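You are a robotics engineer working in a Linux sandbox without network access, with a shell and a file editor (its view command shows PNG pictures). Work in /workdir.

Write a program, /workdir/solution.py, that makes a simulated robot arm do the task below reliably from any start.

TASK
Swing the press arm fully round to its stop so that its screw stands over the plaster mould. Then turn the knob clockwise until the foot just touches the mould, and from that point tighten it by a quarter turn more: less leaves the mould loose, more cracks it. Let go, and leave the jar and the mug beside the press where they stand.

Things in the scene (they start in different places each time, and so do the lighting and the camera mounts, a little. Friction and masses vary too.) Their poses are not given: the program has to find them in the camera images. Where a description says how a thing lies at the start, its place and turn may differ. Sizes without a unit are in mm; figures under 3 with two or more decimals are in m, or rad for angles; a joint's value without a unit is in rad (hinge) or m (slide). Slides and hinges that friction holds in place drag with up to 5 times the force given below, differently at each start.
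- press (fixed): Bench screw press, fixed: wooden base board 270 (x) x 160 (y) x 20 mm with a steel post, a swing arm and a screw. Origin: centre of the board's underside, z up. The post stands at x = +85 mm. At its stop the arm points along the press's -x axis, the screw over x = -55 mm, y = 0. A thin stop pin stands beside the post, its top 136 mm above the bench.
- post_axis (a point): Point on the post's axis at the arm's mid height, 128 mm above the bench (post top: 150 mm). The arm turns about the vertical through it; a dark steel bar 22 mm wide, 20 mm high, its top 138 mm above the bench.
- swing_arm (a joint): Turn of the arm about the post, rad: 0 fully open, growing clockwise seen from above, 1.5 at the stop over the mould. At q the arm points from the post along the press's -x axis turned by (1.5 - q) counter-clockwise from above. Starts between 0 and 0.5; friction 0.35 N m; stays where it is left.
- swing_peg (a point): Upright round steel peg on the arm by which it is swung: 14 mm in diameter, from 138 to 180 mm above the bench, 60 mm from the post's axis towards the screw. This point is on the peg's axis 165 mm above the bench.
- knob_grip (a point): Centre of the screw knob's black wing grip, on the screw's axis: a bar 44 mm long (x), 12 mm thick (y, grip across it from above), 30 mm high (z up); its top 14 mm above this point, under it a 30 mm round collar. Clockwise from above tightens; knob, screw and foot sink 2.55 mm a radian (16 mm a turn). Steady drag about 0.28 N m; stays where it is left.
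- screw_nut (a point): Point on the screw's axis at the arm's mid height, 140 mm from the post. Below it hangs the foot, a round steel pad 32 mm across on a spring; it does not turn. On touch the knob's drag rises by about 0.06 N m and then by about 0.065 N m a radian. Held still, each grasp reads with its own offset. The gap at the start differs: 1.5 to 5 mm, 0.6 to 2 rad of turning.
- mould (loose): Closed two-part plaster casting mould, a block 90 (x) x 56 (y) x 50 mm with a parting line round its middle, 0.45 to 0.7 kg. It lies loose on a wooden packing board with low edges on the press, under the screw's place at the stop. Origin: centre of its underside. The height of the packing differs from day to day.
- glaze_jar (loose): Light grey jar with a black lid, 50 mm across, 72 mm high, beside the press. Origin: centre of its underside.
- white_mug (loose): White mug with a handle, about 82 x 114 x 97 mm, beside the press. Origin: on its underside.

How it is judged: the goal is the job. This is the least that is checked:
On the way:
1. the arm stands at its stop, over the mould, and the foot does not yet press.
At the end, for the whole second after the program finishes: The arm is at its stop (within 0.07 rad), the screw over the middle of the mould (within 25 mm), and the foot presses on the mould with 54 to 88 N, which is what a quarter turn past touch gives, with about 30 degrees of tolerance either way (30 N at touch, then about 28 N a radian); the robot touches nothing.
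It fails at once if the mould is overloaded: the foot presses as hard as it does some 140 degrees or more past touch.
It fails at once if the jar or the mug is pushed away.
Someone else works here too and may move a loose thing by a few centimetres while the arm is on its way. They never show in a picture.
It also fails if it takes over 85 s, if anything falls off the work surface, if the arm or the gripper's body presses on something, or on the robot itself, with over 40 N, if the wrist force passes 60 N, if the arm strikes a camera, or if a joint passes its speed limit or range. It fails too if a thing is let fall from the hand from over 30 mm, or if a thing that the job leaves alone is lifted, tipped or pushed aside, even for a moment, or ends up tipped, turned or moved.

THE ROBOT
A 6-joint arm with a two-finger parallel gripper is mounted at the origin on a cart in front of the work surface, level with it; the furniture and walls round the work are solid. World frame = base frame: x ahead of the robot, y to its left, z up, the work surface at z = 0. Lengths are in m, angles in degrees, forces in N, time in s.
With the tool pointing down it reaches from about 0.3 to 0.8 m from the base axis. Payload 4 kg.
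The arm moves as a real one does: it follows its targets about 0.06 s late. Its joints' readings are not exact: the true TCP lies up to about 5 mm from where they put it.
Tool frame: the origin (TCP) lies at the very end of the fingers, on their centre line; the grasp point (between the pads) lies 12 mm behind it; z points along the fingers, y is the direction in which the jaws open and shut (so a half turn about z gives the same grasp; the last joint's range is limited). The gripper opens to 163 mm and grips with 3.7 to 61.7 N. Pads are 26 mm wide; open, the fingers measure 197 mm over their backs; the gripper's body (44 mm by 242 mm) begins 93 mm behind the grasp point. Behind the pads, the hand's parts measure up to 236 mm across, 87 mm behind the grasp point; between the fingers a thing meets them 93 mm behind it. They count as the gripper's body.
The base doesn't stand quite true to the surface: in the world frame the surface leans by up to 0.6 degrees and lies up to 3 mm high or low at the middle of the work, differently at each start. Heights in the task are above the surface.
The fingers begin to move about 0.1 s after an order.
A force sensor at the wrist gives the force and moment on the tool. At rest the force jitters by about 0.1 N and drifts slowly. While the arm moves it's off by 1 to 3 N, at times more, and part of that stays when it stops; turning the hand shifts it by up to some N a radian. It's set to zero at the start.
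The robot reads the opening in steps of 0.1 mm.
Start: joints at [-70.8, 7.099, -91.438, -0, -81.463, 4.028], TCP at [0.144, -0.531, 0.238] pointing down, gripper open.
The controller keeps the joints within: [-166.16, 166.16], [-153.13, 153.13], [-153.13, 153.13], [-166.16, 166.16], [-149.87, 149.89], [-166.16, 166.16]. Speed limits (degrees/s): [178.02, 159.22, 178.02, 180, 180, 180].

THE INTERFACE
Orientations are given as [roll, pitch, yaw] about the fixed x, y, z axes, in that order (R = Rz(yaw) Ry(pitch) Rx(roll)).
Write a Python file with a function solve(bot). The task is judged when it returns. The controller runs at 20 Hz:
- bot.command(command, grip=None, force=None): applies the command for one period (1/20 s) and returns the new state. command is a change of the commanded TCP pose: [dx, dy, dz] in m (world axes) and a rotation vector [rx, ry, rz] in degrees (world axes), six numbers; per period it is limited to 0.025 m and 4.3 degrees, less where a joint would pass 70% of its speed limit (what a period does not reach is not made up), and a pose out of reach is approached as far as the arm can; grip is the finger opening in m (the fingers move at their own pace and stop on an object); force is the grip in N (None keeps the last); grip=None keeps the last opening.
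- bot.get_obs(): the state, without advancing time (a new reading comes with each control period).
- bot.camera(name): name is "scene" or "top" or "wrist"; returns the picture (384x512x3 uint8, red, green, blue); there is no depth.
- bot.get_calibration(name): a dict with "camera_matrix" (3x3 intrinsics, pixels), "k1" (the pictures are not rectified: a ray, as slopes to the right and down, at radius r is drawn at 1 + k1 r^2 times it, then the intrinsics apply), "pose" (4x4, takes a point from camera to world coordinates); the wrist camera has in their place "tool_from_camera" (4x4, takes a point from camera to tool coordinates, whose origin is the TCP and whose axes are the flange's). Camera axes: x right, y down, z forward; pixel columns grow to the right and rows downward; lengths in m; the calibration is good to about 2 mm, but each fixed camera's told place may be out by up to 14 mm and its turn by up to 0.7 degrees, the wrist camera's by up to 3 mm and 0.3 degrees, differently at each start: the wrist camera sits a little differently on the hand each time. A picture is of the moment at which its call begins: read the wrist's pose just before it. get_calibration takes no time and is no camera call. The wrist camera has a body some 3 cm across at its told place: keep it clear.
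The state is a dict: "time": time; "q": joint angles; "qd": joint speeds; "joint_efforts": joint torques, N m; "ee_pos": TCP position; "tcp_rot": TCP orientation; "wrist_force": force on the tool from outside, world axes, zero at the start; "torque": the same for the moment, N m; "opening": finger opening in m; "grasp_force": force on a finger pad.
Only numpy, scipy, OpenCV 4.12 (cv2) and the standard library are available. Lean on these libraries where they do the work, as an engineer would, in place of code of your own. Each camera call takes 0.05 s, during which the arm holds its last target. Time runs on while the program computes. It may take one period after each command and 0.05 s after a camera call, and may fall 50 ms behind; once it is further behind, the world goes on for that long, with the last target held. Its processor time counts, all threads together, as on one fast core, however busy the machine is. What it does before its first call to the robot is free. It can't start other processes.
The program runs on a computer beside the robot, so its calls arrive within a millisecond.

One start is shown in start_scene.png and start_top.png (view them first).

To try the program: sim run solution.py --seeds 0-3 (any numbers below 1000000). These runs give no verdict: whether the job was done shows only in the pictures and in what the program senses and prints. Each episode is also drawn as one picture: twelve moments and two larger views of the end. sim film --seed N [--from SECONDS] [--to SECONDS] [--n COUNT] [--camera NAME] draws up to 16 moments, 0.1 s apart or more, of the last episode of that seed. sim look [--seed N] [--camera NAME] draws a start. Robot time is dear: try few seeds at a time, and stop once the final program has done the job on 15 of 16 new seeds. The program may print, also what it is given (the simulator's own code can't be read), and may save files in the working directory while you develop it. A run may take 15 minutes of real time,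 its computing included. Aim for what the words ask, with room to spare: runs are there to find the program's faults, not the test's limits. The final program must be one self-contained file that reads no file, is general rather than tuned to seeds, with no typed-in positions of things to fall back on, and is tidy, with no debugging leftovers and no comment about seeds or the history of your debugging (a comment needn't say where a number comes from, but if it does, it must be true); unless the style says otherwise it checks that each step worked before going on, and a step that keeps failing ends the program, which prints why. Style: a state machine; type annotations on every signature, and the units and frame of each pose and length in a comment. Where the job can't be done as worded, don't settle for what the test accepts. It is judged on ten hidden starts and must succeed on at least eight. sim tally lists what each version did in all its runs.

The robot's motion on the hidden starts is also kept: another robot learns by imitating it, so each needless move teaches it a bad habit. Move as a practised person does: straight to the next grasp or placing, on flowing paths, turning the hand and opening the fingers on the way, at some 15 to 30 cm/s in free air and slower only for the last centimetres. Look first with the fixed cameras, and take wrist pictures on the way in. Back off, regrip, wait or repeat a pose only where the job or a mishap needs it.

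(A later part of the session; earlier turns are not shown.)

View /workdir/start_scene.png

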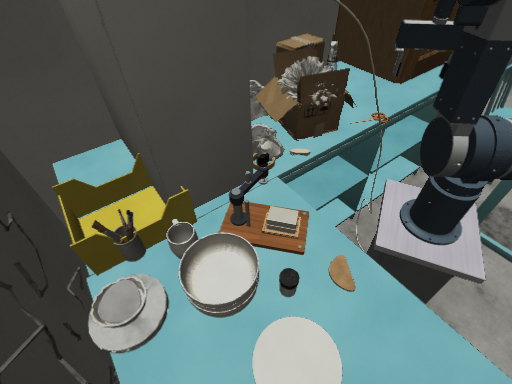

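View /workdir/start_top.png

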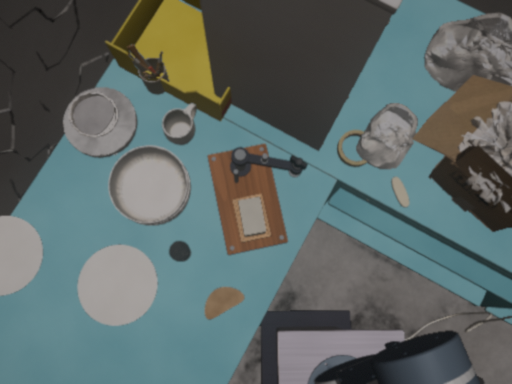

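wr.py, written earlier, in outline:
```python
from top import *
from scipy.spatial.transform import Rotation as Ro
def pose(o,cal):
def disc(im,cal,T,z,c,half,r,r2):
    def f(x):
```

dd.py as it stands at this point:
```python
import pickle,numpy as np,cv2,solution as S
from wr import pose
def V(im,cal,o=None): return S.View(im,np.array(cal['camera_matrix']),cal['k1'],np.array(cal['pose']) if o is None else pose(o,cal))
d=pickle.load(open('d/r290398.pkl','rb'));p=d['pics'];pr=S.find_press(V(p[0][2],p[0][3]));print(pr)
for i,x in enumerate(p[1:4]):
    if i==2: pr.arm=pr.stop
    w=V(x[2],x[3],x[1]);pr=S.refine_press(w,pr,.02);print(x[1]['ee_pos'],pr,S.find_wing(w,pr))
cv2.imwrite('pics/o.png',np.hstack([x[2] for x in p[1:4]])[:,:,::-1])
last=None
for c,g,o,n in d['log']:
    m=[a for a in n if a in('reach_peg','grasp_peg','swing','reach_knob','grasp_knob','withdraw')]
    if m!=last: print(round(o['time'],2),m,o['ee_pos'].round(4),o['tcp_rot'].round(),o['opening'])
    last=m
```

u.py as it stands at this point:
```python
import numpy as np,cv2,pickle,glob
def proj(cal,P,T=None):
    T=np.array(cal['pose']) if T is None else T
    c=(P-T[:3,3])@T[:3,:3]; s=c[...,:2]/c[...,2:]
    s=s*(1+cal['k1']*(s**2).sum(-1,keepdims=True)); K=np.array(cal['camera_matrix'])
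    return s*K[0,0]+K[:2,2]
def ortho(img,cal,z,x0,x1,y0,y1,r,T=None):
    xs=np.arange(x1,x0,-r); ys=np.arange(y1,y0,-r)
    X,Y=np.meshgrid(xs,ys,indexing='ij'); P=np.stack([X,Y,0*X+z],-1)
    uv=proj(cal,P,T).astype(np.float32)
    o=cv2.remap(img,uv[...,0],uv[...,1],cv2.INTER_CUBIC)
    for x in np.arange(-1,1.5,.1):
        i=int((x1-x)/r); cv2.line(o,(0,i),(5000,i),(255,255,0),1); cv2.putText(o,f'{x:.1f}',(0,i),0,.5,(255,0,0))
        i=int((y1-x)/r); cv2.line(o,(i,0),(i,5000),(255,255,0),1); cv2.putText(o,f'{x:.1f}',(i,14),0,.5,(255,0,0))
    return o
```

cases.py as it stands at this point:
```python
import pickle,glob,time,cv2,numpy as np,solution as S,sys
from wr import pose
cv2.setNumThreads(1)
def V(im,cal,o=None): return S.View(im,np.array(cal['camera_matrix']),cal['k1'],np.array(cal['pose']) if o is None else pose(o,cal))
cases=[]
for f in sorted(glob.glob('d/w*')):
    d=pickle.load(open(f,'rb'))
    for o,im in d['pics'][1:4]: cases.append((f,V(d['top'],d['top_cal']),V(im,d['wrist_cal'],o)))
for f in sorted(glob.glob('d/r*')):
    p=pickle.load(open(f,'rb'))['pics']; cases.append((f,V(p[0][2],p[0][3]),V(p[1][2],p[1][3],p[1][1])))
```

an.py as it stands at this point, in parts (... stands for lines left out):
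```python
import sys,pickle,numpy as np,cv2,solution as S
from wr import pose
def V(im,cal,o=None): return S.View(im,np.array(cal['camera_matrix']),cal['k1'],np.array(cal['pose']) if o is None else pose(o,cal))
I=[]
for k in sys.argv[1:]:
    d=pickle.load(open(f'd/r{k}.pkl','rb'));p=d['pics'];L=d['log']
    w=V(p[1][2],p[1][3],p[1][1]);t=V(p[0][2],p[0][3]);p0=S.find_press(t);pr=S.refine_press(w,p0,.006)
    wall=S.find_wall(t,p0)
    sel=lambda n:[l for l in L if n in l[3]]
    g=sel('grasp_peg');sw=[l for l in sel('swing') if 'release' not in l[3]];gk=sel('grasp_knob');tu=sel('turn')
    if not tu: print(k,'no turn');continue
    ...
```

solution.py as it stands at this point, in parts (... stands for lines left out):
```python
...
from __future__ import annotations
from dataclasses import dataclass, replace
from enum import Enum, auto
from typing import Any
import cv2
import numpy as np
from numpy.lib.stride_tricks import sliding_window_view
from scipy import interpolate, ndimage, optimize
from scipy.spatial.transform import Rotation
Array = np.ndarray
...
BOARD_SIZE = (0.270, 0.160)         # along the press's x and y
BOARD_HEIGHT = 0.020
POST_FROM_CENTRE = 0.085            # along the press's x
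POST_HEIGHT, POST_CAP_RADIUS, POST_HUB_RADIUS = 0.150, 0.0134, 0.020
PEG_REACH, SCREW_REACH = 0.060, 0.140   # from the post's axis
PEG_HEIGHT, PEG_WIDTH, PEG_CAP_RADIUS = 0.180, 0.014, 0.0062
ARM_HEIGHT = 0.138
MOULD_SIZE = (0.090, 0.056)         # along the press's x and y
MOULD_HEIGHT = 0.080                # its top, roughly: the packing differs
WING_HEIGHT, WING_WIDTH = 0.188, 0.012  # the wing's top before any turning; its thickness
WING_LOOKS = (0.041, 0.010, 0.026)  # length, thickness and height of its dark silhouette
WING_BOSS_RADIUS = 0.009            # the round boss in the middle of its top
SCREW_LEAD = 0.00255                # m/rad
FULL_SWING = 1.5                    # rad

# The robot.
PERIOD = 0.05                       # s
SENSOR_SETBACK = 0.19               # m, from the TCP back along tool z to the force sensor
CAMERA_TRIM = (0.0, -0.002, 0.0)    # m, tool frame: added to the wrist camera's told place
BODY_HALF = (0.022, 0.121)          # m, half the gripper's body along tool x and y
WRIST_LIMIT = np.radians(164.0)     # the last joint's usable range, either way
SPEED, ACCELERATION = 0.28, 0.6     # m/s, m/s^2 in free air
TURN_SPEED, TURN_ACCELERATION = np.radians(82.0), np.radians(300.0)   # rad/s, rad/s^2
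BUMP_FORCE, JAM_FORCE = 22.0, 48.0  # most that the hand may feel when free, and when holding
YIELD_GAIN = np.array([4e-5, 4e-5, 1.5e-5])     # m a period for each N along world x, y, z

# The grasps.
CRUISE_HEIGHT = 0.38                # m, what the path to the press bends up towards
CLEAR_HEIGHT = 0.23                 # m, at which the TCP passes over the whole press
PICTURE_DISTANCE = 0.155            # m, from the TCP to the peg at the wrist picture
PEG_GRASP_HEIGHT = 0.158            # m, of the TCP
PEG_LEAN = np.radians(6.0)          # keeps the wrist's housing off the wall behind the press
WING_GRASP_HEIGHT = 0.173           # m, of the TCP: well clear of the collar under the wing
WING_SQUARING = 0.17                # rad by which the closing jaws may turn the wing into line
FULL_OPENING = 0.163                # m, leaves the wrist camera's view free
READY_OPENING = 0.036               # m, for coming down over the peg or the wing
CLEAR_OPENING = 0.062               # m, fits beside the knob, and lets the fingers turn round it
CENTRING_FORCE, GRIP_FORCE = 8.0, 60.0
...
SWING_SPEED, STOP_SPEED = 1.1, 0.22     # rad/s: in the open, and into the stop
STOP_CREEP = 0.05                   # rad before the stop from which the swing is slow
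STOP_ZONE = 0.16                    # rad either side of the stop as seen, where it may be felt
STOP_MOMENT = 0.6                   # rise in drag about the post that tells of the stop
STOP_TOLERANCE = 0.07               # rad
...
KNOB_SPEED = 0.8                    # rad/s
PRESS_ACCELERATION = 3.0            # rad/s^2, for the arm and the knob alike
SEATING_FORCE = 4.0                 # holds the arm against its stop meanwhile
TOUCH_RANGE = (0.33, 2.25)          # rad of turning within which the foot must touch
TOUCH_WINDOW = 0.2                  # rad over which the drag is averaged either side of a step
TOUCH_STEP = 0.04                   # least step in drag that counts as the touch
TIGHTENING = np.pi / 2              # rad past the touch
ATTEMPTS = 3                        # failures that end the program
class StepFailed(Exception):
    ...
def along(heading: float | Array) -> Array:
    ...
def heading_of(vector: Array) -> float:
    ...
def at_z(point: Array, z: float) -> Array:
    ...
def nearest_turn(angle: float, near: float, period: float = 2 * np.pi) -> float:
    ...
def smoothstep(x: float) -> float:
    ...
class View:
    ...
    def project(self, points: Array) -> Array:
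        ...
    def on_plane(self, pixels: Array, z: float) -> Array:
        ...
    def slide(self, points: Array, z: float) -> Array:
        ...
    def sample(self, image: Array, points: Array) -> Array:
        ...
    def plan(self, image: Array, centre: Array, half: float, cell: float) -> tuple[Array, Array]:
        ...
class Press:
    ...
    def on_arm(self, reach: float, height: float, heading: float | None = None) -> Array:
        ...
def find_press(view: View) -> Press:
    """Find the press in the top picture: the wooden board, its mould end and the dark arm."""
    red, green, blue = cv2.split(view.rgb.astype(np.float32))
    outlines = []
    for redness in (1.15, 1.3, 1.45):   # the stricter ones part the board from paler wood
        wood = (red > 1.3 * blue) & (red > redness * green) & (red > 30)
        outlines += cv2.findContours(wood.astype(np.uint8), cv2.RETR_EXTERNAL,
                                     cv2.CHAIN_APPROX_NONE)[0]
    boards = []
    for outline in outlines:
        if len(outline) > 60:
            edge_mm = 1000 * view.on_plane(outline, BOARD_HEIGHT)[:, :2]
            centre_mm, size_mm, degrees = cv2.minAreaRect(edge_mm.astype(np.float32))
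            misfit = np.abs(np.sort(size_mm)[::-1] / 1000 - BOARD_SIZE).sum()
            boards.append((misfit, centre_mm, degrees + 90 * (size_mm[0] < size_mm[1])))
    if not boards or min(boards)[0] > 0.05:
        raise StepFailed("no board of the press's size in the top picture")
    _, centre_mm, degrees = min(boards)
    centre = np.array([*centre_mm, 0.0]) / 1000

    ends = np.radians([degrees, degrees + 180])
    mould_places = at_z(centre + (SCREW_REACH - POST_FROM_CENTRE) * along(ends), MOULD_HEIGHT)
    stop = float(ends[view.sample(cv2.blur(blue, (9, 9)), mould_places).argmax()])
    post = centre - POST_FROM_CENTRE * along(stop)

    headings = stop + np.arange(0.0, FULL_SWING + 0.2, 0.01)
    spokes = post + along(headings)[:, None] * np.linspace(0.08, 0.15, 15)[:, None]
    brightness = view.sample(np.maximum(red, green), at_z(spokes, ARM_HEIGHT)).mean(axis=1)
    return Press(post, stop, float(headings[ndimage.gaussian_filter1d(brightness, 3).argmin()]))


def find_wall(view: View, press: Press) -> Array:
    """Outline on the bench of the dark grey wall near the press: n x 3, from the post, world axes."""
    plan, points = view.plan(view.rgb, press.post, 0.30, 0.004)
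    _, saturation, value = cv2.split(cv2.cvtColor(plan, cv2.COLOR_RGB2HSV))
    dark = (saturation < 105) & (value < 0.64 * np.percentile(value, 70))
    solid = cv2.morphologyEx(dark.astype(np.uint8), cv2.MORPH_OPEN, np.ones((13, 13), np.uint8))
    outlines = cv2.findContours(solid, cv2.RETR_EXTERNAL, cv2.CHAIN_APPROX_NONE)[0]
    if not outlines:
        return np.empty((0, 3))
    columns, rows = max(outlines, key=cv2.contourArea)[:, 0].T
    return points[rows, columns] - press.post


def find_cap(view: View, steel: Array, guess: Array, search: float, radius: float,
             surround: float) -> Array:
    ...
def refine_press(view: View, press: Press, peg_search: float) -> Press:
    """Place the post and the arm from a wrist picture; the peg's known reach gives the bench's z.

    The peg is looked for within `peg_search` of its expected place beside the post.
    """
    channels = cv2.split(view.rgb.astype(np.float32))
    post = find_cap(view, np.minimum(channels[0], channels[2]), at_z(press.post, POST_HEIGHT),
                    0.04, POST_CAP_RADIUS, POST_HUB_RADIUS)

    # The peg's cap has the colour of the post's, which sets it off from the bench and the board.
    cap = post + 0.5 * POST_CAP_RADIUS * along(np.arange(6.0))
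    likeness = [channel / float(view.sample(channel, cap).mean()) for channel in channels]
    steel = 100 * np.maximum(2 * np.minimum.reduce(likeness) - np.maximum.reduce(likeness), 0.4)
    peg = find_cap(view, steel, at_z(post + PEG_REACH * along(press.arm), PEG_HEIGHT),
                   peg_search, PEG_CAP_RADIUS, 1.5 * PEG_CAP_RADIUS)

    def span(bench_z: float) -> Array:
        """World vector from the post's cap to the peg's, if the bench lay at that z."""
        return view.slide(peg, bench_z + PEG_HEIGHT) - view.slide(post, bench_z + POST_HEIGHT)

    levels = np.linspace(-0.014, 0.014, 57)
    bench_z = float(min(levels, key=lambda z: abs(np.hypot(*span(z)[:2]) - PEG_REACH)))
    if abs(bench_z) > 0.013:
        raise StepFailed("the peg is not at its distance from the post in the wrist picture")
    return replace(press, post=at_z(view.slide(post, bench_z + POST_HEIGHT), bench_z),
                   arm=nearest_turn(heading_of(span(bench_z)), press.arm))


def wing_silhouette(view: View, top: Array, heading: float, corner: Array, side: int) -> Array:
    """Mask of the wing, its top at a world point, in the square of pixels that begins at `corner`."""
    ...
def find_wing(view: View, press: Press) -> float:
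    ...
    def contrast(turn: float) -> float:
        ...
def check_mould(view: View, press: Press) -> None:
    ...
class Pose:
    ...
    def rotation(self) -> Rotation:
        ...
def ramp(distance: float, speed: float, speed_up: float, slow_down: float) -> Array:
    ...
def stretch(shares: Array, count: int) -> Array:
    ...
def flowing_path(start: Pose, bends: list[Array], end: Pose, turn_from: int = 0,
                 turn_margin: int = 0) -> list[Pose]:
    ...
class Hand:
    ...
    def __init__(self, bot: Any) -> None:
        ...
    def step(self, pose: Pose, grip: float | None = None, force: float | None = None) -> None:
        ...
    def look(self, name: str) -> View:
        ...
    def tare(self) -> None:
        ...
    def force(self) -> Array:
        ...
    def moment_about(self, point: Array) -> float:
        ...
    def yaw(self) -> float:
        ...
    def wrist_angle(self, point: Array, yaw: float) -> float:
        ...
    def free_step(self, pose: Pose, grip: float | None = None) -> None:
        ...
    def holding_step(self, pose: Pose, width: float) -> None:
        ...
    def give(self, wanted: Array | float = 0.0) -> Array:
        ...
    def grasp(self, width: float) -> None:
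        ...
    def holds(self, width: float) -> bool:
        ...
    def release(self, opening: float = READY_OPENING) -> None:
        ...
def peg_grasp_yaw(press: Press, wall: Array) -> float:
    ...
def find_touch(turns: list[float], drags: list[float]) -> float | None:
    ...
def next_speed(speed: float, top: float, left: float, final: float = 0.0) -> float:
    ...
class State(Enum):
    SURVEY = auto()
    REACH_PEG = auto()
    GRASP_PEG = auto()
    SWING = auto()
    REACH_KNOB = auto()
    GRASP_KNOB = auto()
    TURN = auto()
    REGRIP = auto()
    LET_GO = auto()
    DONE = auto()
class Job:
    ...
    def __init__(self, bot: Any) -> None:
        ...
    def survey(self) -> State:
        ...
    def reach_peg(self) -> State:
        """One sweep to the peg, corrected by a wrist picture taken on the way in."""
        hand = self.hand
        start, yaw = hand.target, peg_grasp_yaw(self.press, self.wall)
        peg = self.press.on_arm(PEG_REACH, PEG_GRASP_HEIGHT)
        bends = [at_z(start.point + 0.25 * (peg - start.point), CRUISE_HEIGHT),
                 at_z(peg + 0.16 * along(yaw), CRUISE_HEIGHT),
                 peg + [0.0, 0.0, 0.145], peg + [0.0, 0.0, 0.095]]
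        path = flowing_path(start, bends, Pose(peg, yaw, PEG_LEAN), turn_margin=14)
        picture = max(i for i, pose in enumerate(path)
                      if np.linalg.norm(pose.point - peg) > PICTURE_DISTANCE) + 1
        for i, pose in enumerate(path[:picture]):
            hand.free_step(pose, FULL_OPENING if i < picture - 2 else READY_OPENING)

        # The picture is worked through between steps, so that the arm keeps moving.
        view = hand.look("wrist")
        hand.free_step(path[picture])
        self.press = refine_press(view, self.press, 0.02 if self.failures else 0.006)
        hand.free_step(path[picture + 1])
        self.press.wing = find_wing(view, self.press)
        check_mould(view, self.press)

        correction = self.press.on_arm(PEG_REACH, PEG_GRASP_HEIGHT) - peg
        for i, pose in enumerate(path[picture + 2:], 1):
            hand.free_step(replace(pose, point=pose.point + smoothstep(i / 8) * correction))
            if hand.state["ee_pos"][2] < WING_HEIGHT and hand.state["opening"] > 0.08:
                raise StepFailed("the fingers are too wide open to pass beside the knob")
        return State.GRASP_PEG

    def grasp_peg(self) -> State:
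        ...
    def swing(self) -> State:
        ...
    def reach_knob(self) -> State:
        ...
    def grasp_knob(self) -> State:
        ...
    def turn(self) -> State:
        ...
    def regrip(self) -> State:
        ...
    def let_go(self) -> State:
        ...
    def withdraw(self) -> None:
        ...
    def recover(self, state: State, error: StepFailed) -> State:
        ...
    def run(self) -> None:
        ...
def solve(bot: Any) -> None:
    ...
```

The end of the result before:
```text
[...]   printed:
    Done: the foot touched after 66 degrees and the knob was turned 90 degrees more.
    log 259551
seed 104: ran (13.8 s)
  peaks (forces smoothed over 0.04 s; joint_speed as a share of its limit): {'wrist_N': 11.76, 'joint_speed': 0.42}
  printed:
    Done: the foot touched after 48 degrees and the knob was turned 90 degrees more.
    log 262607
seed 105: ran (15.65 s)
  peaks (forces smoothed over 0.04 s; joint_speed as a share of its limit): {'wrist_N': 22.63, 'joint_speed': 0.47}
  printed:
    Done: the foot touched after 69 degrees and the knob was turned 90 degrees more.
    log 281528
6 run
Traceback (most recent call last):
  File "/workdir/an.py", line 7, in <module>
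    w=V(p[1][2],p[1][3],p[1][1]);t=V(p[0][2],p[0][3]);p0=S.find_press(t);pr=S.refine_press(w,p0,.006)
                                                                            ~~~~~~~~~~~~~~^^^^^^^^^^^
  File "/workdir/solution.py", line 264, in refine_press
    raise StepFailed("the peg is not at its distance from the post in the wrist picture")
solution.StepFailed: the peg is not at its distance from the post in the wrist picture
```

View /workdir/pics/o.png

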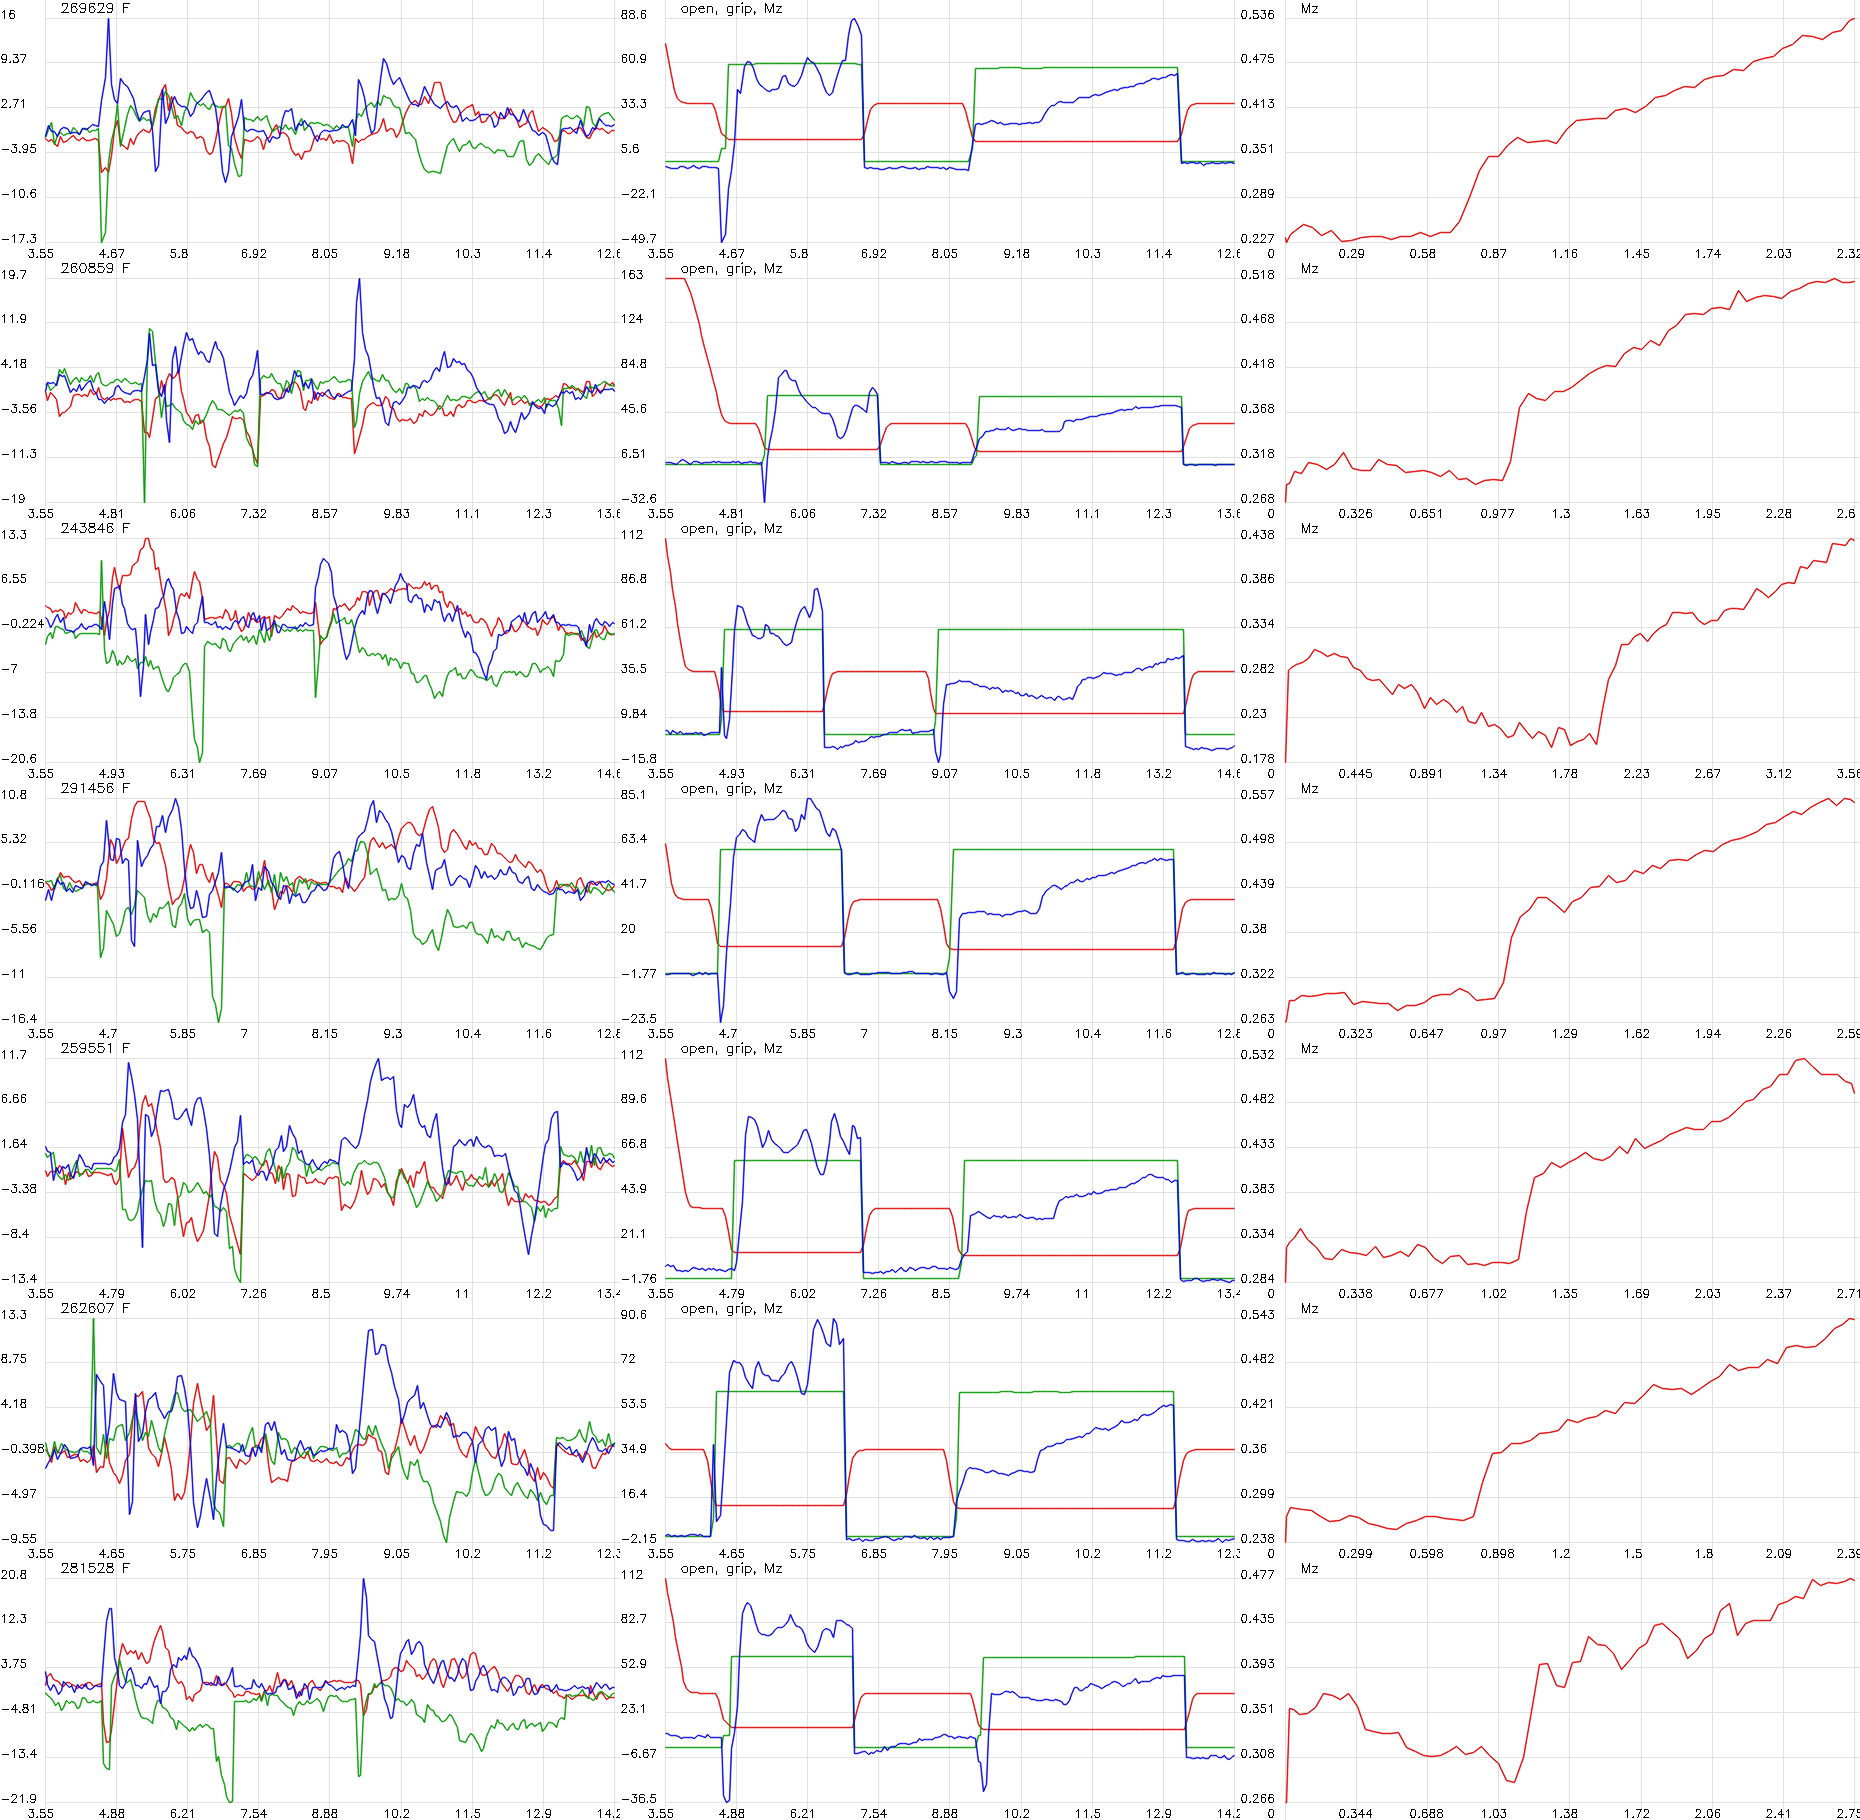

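```bash
cd /workdir; cat > dd.py <<'E'
import pickle,numpy as np,cv2,solution as S,sys
from wr import pose
def V(im,cal,o=None): return S.View(im,np.array(cal['camera_matrix']),cal['k1'],np.array(cal['pose']) if o is None else pose(o,cal))
d=pickle.load(open(f'd/r{sys.argv[1]}.pkl','rb'));p=d['pics'];pr=S.find_press(V(p[0][2],p[0][3]));print(pr)
fc=S.find_cap;I=[]
def f(view,steel,g,*a):
    r=fc(view,steel,g,*a);print(g,r);cv2.drawMarker(im,tuple((view.project(r)*2+.5).round().astype(int)),(255,0,0),0,8);cv2.drawMarker(im,tuple((view.project(g)*2+.5).round().astype(int)),(255,255,0),0,5);return r
S.find_cap=f
for x in p[1:3]:
    w=V(x[2],x[3],x[1]);im=cv2.resize(x[2],None,fx=2,fy=2,interpolation=cv2.INTER_CUBIC)
    try: print(S.refine_press(w,pr,.006))
    except Exception as e: print(e)
    I.append(im)
cv2.imwrite('pics/o.png',np.hstack(I)[:,:,::-1])
E
python3 dd.py 260859
```

View /workdir/pics/o.png

```text
Press(post=array([0.58706764, 0.16150885, 0.        ]), stop=2.6611458760823754, arm=3.8511458760823754, wing=0.0)
[0.58706764 0.16150885 0.15      ] [0.59061108 0.18903914 0.15      ]
[0.5450919  0.14994944 0.18      ] [0.54726389 0.15213158 0.18      ]
the peg is not at its distance from the post in the wrist picture
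[0.58706764 0.16150885 0.15      ] [0.59163364 0.18837601 0.15      ]
[0.54611445 0.14928631 0.18      ] [0.54748064 0.14928445 0.18      ]
Press(post=array([ 0.59560585,  0.18901549, -0.0075    ]), stop=2.6611458760823754, arm=3.869551354394133, wing=0.0)
```

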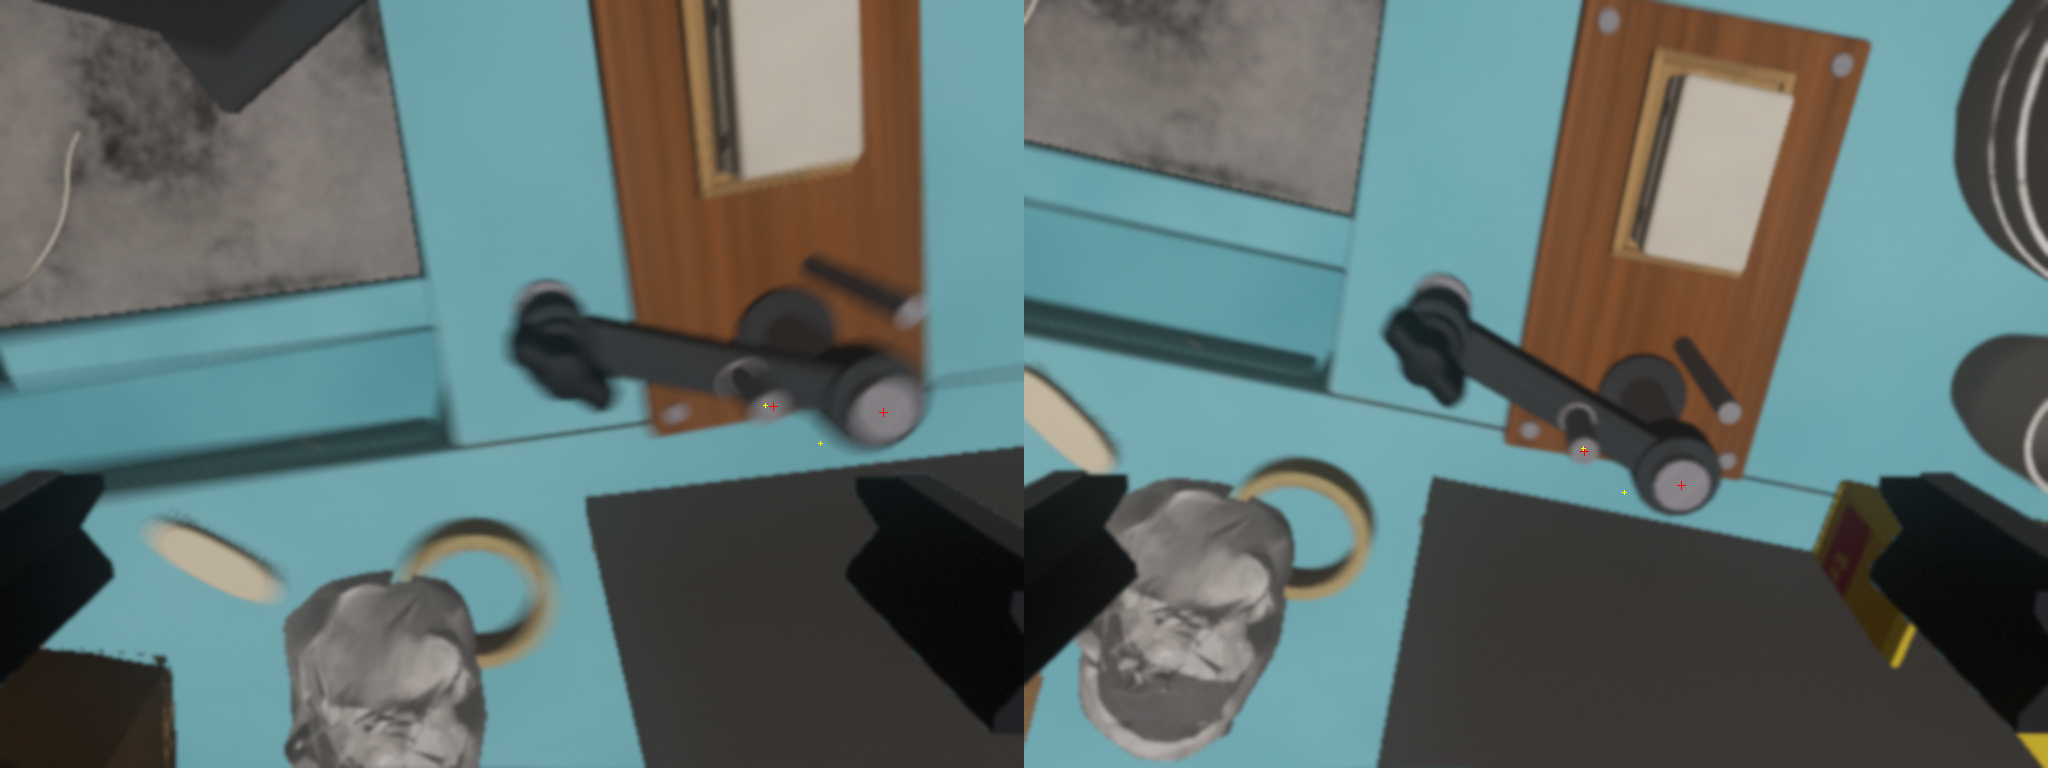

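```bash
cd /workdir; cat > ed10.py <<'E'
s=open('solution.py').read()
def sub(a,b):
    global s
    assert a in s,a; s=s.replace(a,b)
sub("PICTURE_DISTANCE = 0.155 ","PICTURE_DISTANCE = 0.135 ")
sub("        path = flowing_path(start, bends, Pose(peg, yaw, PEG_LEAN), turn_margin=14)\n","        # The turn ends by the time of the picture, which it would blur.\n        path = flowing_path(start, bends, Pose(peg, yaw, PEG_LEAN), turn_margin=21)\n")
sub("""    levels = np.linspace(-0.014, 0.014, 57)
    bench_z = float(min(levels, key=lambda z: abs(np.hypot(*span(z)[:2]) - PEG_REACH)))
    if abs(bench_z) > 0.013:
        raise StepFailed("the peg is not at its distance from the post in the wrist picture")
""","""    level = optimize.newton(lambda z: np.hypot(*span(z)[:2]) - PEG_REACH, 0.0, x1=0.005)
    if abs(level) > 0.02:
        raise StepFailed("the peg is not at its distance from the post in the wrist picture")
    bench_z = float(np.clip(level / 2, -0.004, 0.004))  # as noisy as the bench's z is uncertain
""")
open('solution.py','w').write(s)
E
python3 ed10.py; cat solution.py wrap.txt > dbg.py; sim run dbg.py --seeds 100,8,106-108 | tee out.txt | grep -v drawn;  K=$(grep -oP 'log \K\d+' out.txt); python3 an.py $K; python3 -c "
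from u import *
import sys
I=[]
for k in sys.argv[1:]:
    p=pickle.load(open(f'd/r{k}.pkl','rb'))['pics'][1];I.append(p[2]);print(p[1]['ee_pos'],p[1]['tcp_rot'],p[1]['qd'].round())
while len(I)%3:I.append(0*I[0])
cv2.imwrite('pics/o.png',np.vstack([np.hstack(I[i:i+3]) for i in range(0,len(I),3)])[:,:,::-1])" $K
```

View /workdir/pics/o.png

```text
seed 100: ran (14.4 s)
  peaks (forces smoothed over 0.04 s; joint_speed as a share of its limit): {'wrist_N': 19.47, 'joint_speed': 0.41}
  printed:
    Done: the foot touched after 61 degrees and the knob was turned 90 degrees more.
    log 260859
seed 8: ran (16.05 s)
  peaks (forces smoothed over 0.04 s; joint_speed as a share of its limit): {'wrist_N': 19.1, 'joint_speed': 0.47}
  printed:
    Done: the foot touched after 91 degrees and the knob was turned 90 degrees more.
    log 263112
seed 106: ran (15.25 s)
  peaks (forces smoothed over 0.04 s; joint_speed as a share of its limit): {'wrist_N': 18.63, 'joint_speed': 0.47}
  printed:
    Done: the foot touched after 97 degrees and the knob was turned 90 degrees more.
    log 238732
seed 107: ran (16.2 s)
  peaks (forces smoothed over 0.04 s; joint_speed as a share of its limit): {'wrist_N': 23.2, 'joint_speed': 0.47}
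  printed:
    Done: the foot touched after 95 degrees and the knob was turned 90 degrees more.
    log 259546
seed 108: ran (15.4 s)
  peaks (forces smoothed over 0.04 s; joint_speed as a share of its limit): {'wrist_N': 21.27, 'joint_speed': 0.45}
  printed:
    Done: the foot touched after 92 degrees and the knob was turned 90 degrees more.
    log 253521
5 run
260859 yaw -28 q0 0.31 wing -20 z -0.004 pegerr 2.6 2.7 knoberr 2.4 orbit [0.4 0.4 6.2] stall 0.08 knob 0.03 0.031 q6 -100 49 wall 43 op 44
263112 yaw 12 q0 0.07 wing -5 z -0.0012 pegerr 2.5 0.8 knoberr 1.2 orbit [0.5 0.4 7.6] stall 0.017 knob 0.013 0.014 q6 -157 24 wall 46 op 44
[0.48721985 0.09182684 0.29559556] [-179.84336872    5.97466549  166.24249469] [  9.  31.  14.   1.  19. -16.]
[0.53102254 0.14383928 0.29662026] [-179.89913153    6.08852098  166.31731535] [ 8. 36. 21. -0. 14.  0.]
[0.51081817 0.07921286 0.29866944] [-179.89305046    6.06791255  164.92741075] [ 9. 31. 16.  1. 17. -9.]
[0.46694079 0.10779908 0.29702533] [-179.94553281    6.1552616   169.0325988 ] [ 9. 31. 13.  1. 19. -9.]
[0.49733285 0.11426846 0.29588233] [-179.89405276    6.071011    168.88275249] [ 9. 32. 16.  1. 18. -9.]
Traceback (most recent call last):
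  File "/workdir/an.py", line 18, in <module>
    cl=min(cl,np.hypot(np.maximum(abs(r@S.along(yy))-.022,0),np.maximum(abs(r@S.along(yy+np.pi/2))-.121,0)).min())
              ~~~~~~~~~~~~~~~~~~~~~~~~~~~~~~~~~~~~~~~~~~~~~~~~~~~~~~~~~~~~~~~~~~~~~~~~~~~~~~~~~~~~~~~~~~~~~~~~~^^
ValueError: zero-size array to reduction operation minimum which has no identity
```

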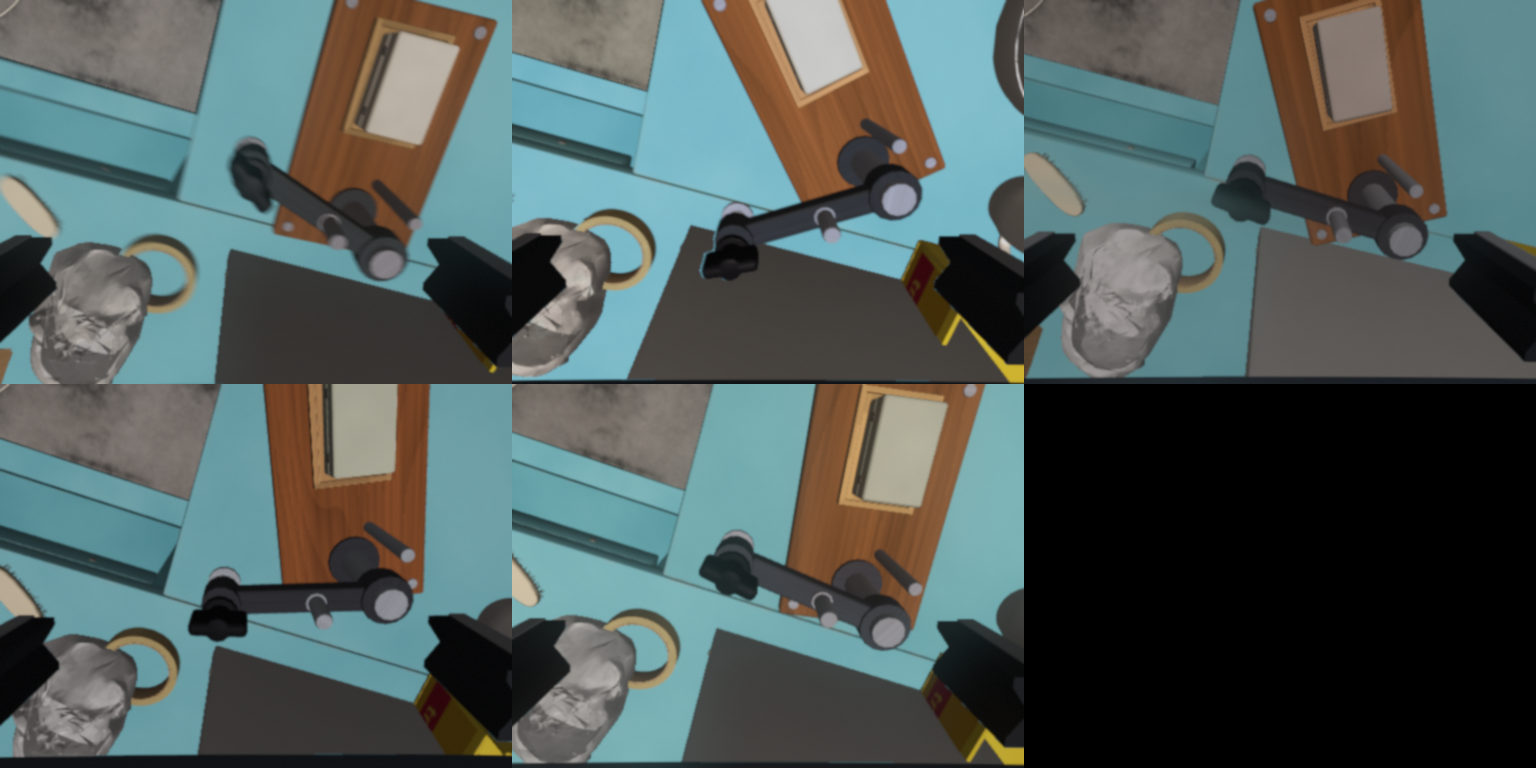

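```bash
cd /workdir; cat > ed11.py <<'E'
s=open('solution.py').read()
def sub(a,b):
    global s
    assert a in s,a; s=s.replace(a,b)
sub("""    dark = (saturation < 105) & (value < 0.64 * np.percentile(value, 70))
    solid = cv2.morphologyEx(dark.astype""","""    behind = (points - press.post) @ along(heading_of(press.post)) > -0.05
    bench = np.median(value[plan[..., 2] > 1.25 * plan[..., 0]])    # the blue-green cells
    grey = behind & (saturation < 85) & (plan[..., 2] < 1.15 * plan[..., 0]) & (value < bench)
    solid = cv2.morphologyEx(grey.astype""")
sub("""Outline on the bench of the dark grey wall near the press: n x 3, from the post, world axes.""","""Outline on the bench of the grey wall behind the press: n x 3, from the post, world axes.""")
open('solution.py','w').write(s)
E
python3 ed11.py; cat > wl.py <<'E'
from cases import *
from dataclasses import replace
T={f[3:9]:t for f,t,w in cases}
for f in glob.glob('d/s*'):
    d=pickle.load(open(f,'rb'));T[f[3:9]]=V(d['top'],d['top_cal'])
I=[]
for k,t in sorted(T.items()):
    p=S.find_press(t);wl=S.find_wall(t,p);im=t.rgb.copy()
    for u in t.project(wl+p.post):cv2.circle(im,tuple(u.astype(int)),1,(255,0,0))
    o=[]
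    for m in (t.rgb,t.rgb*.6,t.rgb*.9+35,t.rgb*[1.1,1,.9],t.rgb*[.94,1,1.06]):
        w2=S.find_wall(replace(t,rgb=m.clip(0,255).astype(np.uint8)),p);o.append(round(1000*np.linalg.norm(w2-.06*S.along(p.arm),axis=1).min()) if len(w2) else None)
    print(k,o,round(np.degrees(S.peg_grasp_yaw(p,wl))),t.sample(t.rgb[...,0],np.array([[.75,.1,0]])),t.sample(t.rgb[...,2],np.array([[.75,.1,0],[.2,.4,0]])));I.append(im[20:280,120:420])
while len(I)%6:I.append(0*I[0])
cv2.imwrite('pics/o.png',np.vstack([np.hstack(I[i:i+6]) for i in range(0,len(I),6)])[:,:,::-1])
E
python3 wl.py; python3 an.py $(grep -oP 'log \K\d+' out.txt) 243846 291456 259551 262607 281528
```

View /workdir/pics/o.png

```text
238732 [83, 83, 82, 80, 85] 166 [89.] [ 85.         133.72131275]
243846 [157, 157, 157, 155, 159] 178 [47.98031477] [ 45.1185     132.60977069]
250442 [197, 197, 195, 193, 198] 179 [53.] [ 49.65850159 130.27843492]
250833 [100, 101, 99, 96, 103] 172 [48.40339722] [ 46.         125.87463603]
253521 [121, 121, 121, 118, 124] 170 [49.92776216] [ 47.13069029 126.08650775]
258307 [151, 151, 151, 147, 153] 176 [46.02223441] [ 42.13462436 130.97637175]
259546 [140, 140, 138, 135, 142] 170 [54.30897884] [ 51.         136.66722295]
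259551 [193, 193, 193, 190, 196] 182 [53.] [ 51.         125.92487171]
260859 [116, 116, 116, 113, 125] 168 [52.87120678] [ 50. 140.]
262607 [120, 120, 119, 116, 122] 168 [64.66893604] [ 61.73842505 143.48102521]
263112 [104, 105, 103, 102, 105] 167 [53.9252353] [ 46.31615991 136.        ]
269350 [153, 153, 152, 149, 154] 176 [57.] [ 52.41217801 137.91983951]
269629 [154, 154, 152, 150, 155] 174 [47.75883388] [ 45.90571595 128.        ]
270719 [118, 118, 116, 113, 120] 170 [50.80931567] [ 47.         128.40972601]
271919 [131, 131, 129, 125, 133] 168 [58.32815071] [ 55.13283652 137.41982745]
272680 [153, 154, 152, None, 169] 180 [50.58825868] [ 51.11718082 123.        ]
281528 [95, 96, 94, 91, 97] 164 [53.8488183] [ 50.78838129 136.02496335]
282419 [141, 141, 139, 137, 143] 172 [68.60772451] [ 63.8691456 143.       ]
288979 [183, 183, 183, 179, 185] 173 [67.] [ 62.22676724 133.        ]
290308 [110, 110, 108, 106, 112] 173 [55.15814738] [ 50.15814738 133.28900314]
290398 [93, 93, 93, 90, 95] 171 [54.78078326] [ 51.51919933 128.        ]
291456 [144, 146, 144, 140, 147] 172 [60.24193273] [ 59.24193273 134.99699129]
292274 [102, 102, 98, 94, 142] 166 [56.7577802] [ 55.7577802 130.0061183]
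260859 yaw -28 q0 0.31 wing -20 z -0.004 pegerr 2.6 2.7 knoberr 2.4 orbit [0.4 0.4 6.2] stall 0.08 knob 0.03 0.031 q6 -100 49 wall 45 op 44
263112 yaw 12 q0 0.07 wing -5 z -0.0012 pegerr 2.5 0.8 knoberr 1.2 orbit [0.5 0.4 7.6] stall 0.017 knob 0.013 0.014 q6 -157 24 wall 47 op 44
238732 yaw -1 q0 0.47 wing -5 z -0.0002 pegerr 2.6 0.8 knoberr 1.9 orbit [4.8 2.8 7.7] stall -0.007 knob 0.017 0.021 q6 -148 37 wall 29 op 39
259546 yaw -5 q0 0.0 wing -3 z -0.0031 pegerr 2.3 1.2 knoberr 2.1 orbit [5.8 3.5 7.7] stall -0.01 knob 0.015 0.021 q6 -137 46 wall 91 op 44
253521 yaw -20 q0 0.18 wing -3 z 0.0005 pegerr 2.5 0.6 knoberr 2.2 orbit [0.3 0.2 7.5] stall 0.024 knob 0.012 0.011 q6 -123 57 wall 62 op 39
243846 yaw 16 q0 0.33 wing 0 z -0.002 pegerr 2.2 0.9 knoberr 1.2 orbit [0.9 0.8 8.6] stall 0.018 knob 0.012 0.016 q6 -160 44 wall 82 op 39
291456 yaw -5 q0 0.37 wing -17 z -0.0028 pegerr 1.2 1.3 knoberr 0.0 orbit [6.9 3.  6.2] stall -0.028 knob 0.005 0.006 q6 -124 24 wall 93 op 39
259551 yaw -24 q0 0.07 wing -23 z -0.0021 pegerr 2.0 1.9 knoberr 0.0 orbit [0.7 0.5 6.5] stall 0.027 knob 0.008 0.009 q6 -89 66 wall 113 op 37
262607 yaw -20 q0 0.26 wing -30 z -0.0012 pegerr 1.9 0.6 knoberr -0.5 orbit [2.7 1.6 5.6] stall -0.01 knob 0.002 0.0 q6 -99 38 wall 51 op 37
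281528 yaw 5 q0 0.07 wing -7 z -0.0006 pegerr 1.9 5.1 knoberr 2.4 orbit [4.5 2.3 6.5] stall 0.081 knob 0.049 0.049 q6 -146 11 wall 43 op 37
numpy/_core/fromnumeric.py:3860: RuntimeWarning: Mean of empty slice.
  return _methods._mean(a, axis=axis, dtype=dtype,
numpy/_core/_methods.py:144: RuntimeWarning: invalid value encountered in scalar divide
  ret = ret.dtype.type(ret / rcount)
```

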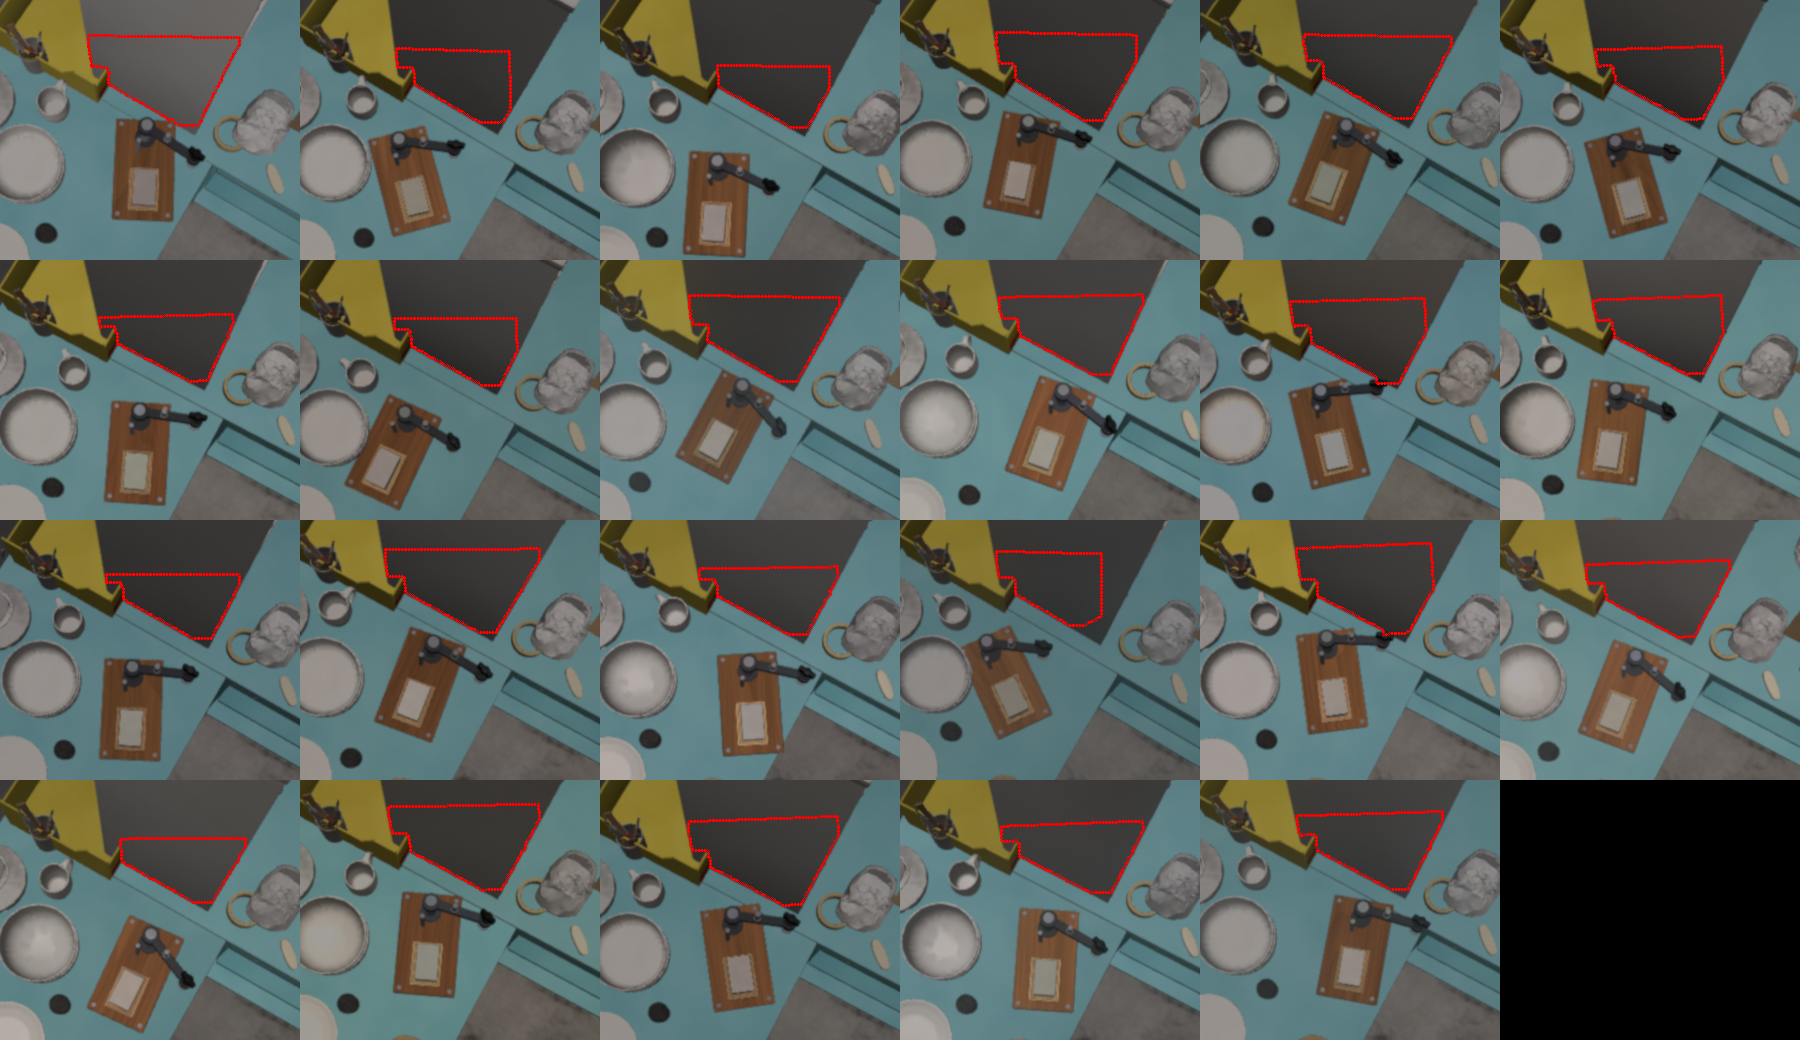

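```bash
cd /workdir; cat > ar.py <<'E'
from cases import *
from dataclasses import replace
o=[]
for f,t,w in cases:
    p=S.find_press(t);q=S.refine_press(w,p,.012)
    m=t.rgb.copy();wl=S.find_wall(t,p);mask=np.zeros(m.shape[:2],np.uint8);cv2.fillPoly(mask,[t.project(wl+p.post).astype(np.int32)],1);mask=cv2.dilate(mask,np.ones((5,5)));m[mask>0]=np.minimum(m[mask>0],42)
    o.append((f[3:9],round(p.arm-q.arm,3),round(S.find_press(replace(t,rgb=m)).arm-q.arm,3)))
print(o)
E
python3 ar.py; cat > ed12.py <<'E'
s=open('solution.py').read()
def sub(a,b):
    global s
    assert a in s,a; s=s.replace(a,b)
sub("""    bench = np.median(value[plan[..., 2] > 1.25 * plan[..., 0]])    # the blue-green cells
    grey = behind & (saturation < 85) & (plan[..., 2] < 1.15 * plan[..., 0]) & (value < bench)
""","""    grey = (behind & (saturation < 85) & (plan[..., 2] < 1.15 * plan[..., 0])
            & (value < np.percentile(value, 70)))
""")
sub("""    headings = stop + np.arange(0.0, FULL_SWING + 0.2, 0.01)
    spokes = post + along(headings)[:, None] * np.linspace(0.08, 0.15, 15)[:, None]
""","""    headings = stop + np.arange(0.0, FULL_SWING + 0.1, 0.01)
    reaches = np.r_[np.linspace(0.028, 0.046, 8), np.linspace(0.08, 0.15, 12)]  # round the peg
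    spokes = post + along(headings)[:, None] * reaches[:, None]
""")
sub("CAMERA_TRIM = (0.0, -0.002, 0.0) ","CAMERA_TRIM = (0.0, -0.001, 0.0) ")
open('solution.py','w').write(s)
E
python3 ed12.py; python3 ar.py; python3 wl.py | cut -c1-45 | paste - - -
```

```text
[('269350', -0.005, -0.005), ('269350', -0.005, -0.005), ('269350', -0.002, -0.002), ('271919', 0.004, 0.004), ('271919', 0.005, 0.005), ('271919', 0.004, 0.004), ('288979', 0.005, 0.005), ('288979', 0.004, 0.004), ('288979', 0.006, 0.006), ('290308', 0.004, 0.004), ('290308', 0.003, 0.003), ('290308', 0.005, 0.005), ('238732', 0.006, 0.006), ('243846', -0.001, -0.001), ('253521', 0.018, 0.018), ('258307', -0.011, -0.011), ('259546', -0.001, -0.001), ('259551', -0.005, -0.005), ('260859', -0.01, -0.01), ('262607', -0.001, -0.001), ('263112', 0.011, 0.011), ('269350', -0.008, -0.008), ('269629', -0.013, -0.013), ('270719', 0.006, 0.006), ('271919', 0.004, 0.004), ('272680', 0.012, 0.012), ('281528', -0.005, -0.005), ('290398', -0.01, -0.01), ('291456', 0.017, 0.017)]
[('269350', -0.005, -0.005), ('269350', -0.005, -0.005), ('269350', -0.002, -0.002), ('271919', 0.004, 0.004), ('271919', 0.005, 0.005), ('271919', 0.004, 0.004), ('288979', 0.005, 0.005), ('288979', 0.004, 0.004), ('288979', 0.006, 0.006), ('290308', -0.006, -0.006), ('290308', -0.007, -0.007), ('290308', -0.004, -0.004), ('238732', 0.006, 0.006), ('243846', -0.001, -0.001), ('253521', 0.018, 0.018), ('258307', -0.011, -0.011), ('259546', -0.001, -0.001), ('259551', -0.005, -0.005), ('260859', -0.01, -0.01), ('262607', 0.009, 0.009), ('263112', 0.011, 0.011), ('269350', -0.008, -0.008), ('269629', -0.013, -0.013), ('270719', -0.004, -0.004), ('271919', 0.004, 0.004), ('272680', 0.012, 0.012), ('281528', -0.005, -0.005), ('290398', -0.01, -0.01), ('291456', 0.017, 0.017)]
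238732 [83, 83, 82, 80, 85] 166 [89.] [ 85.  	243846 [157, 157, 157, 154, 159] 178 [47.9803	250442 [197, 197, 195, 193, 198] 179 [53.] [ 
250833 [100, 101, 99, 95, 103] 172 [48.403397	253521 [121, 121, 121, 118, 124] 170 [49.9277	258307 [151, 151, 151, 147, 153] 176 [46.0222
259546 [140, 140, 138, 134, 142] 170 [54.3089	259551 [193, 193, 193, 188, 196] 182 [53.] [ 	260859 [116, 116, 116, 113, 125] 168 [52.8712
262607 [119, 119, 118, 113, 122] 168 [64.6689	263112 [104, 105, 103, 102, 105] 167 [53.9252	269350 [153, 153, 152, 149, 154] 176 [57.] [ 
269629 [154, 154, 152, 150, 155] 174 [47.7588	270719 [118, 118, 116, 113, 120] 170 [50.8093	271919 [131, 131, 129, 125, 133] 168 [58.3281
272680 [153, 154, 152, 148, 169] 180 [50.5882	281528 [95, 96, 94, 91, 97] 164 [53.8488183] 	282419 [141, 141, 139, 133, 143] 172 [68.6077
288979 [183, 183, 183, 178, 185] 173 [67.] [ 	290308 [110, 110, 108, 58, 112] 173 [55.15814	290398 [93, 93, 93, 88, 95] 171 [54.78078326]
291456 [144, 146, 144, 140, 147] 172 [60.2419	292274 [102, 102, 98, 94, 142] 166 [56.757780
```

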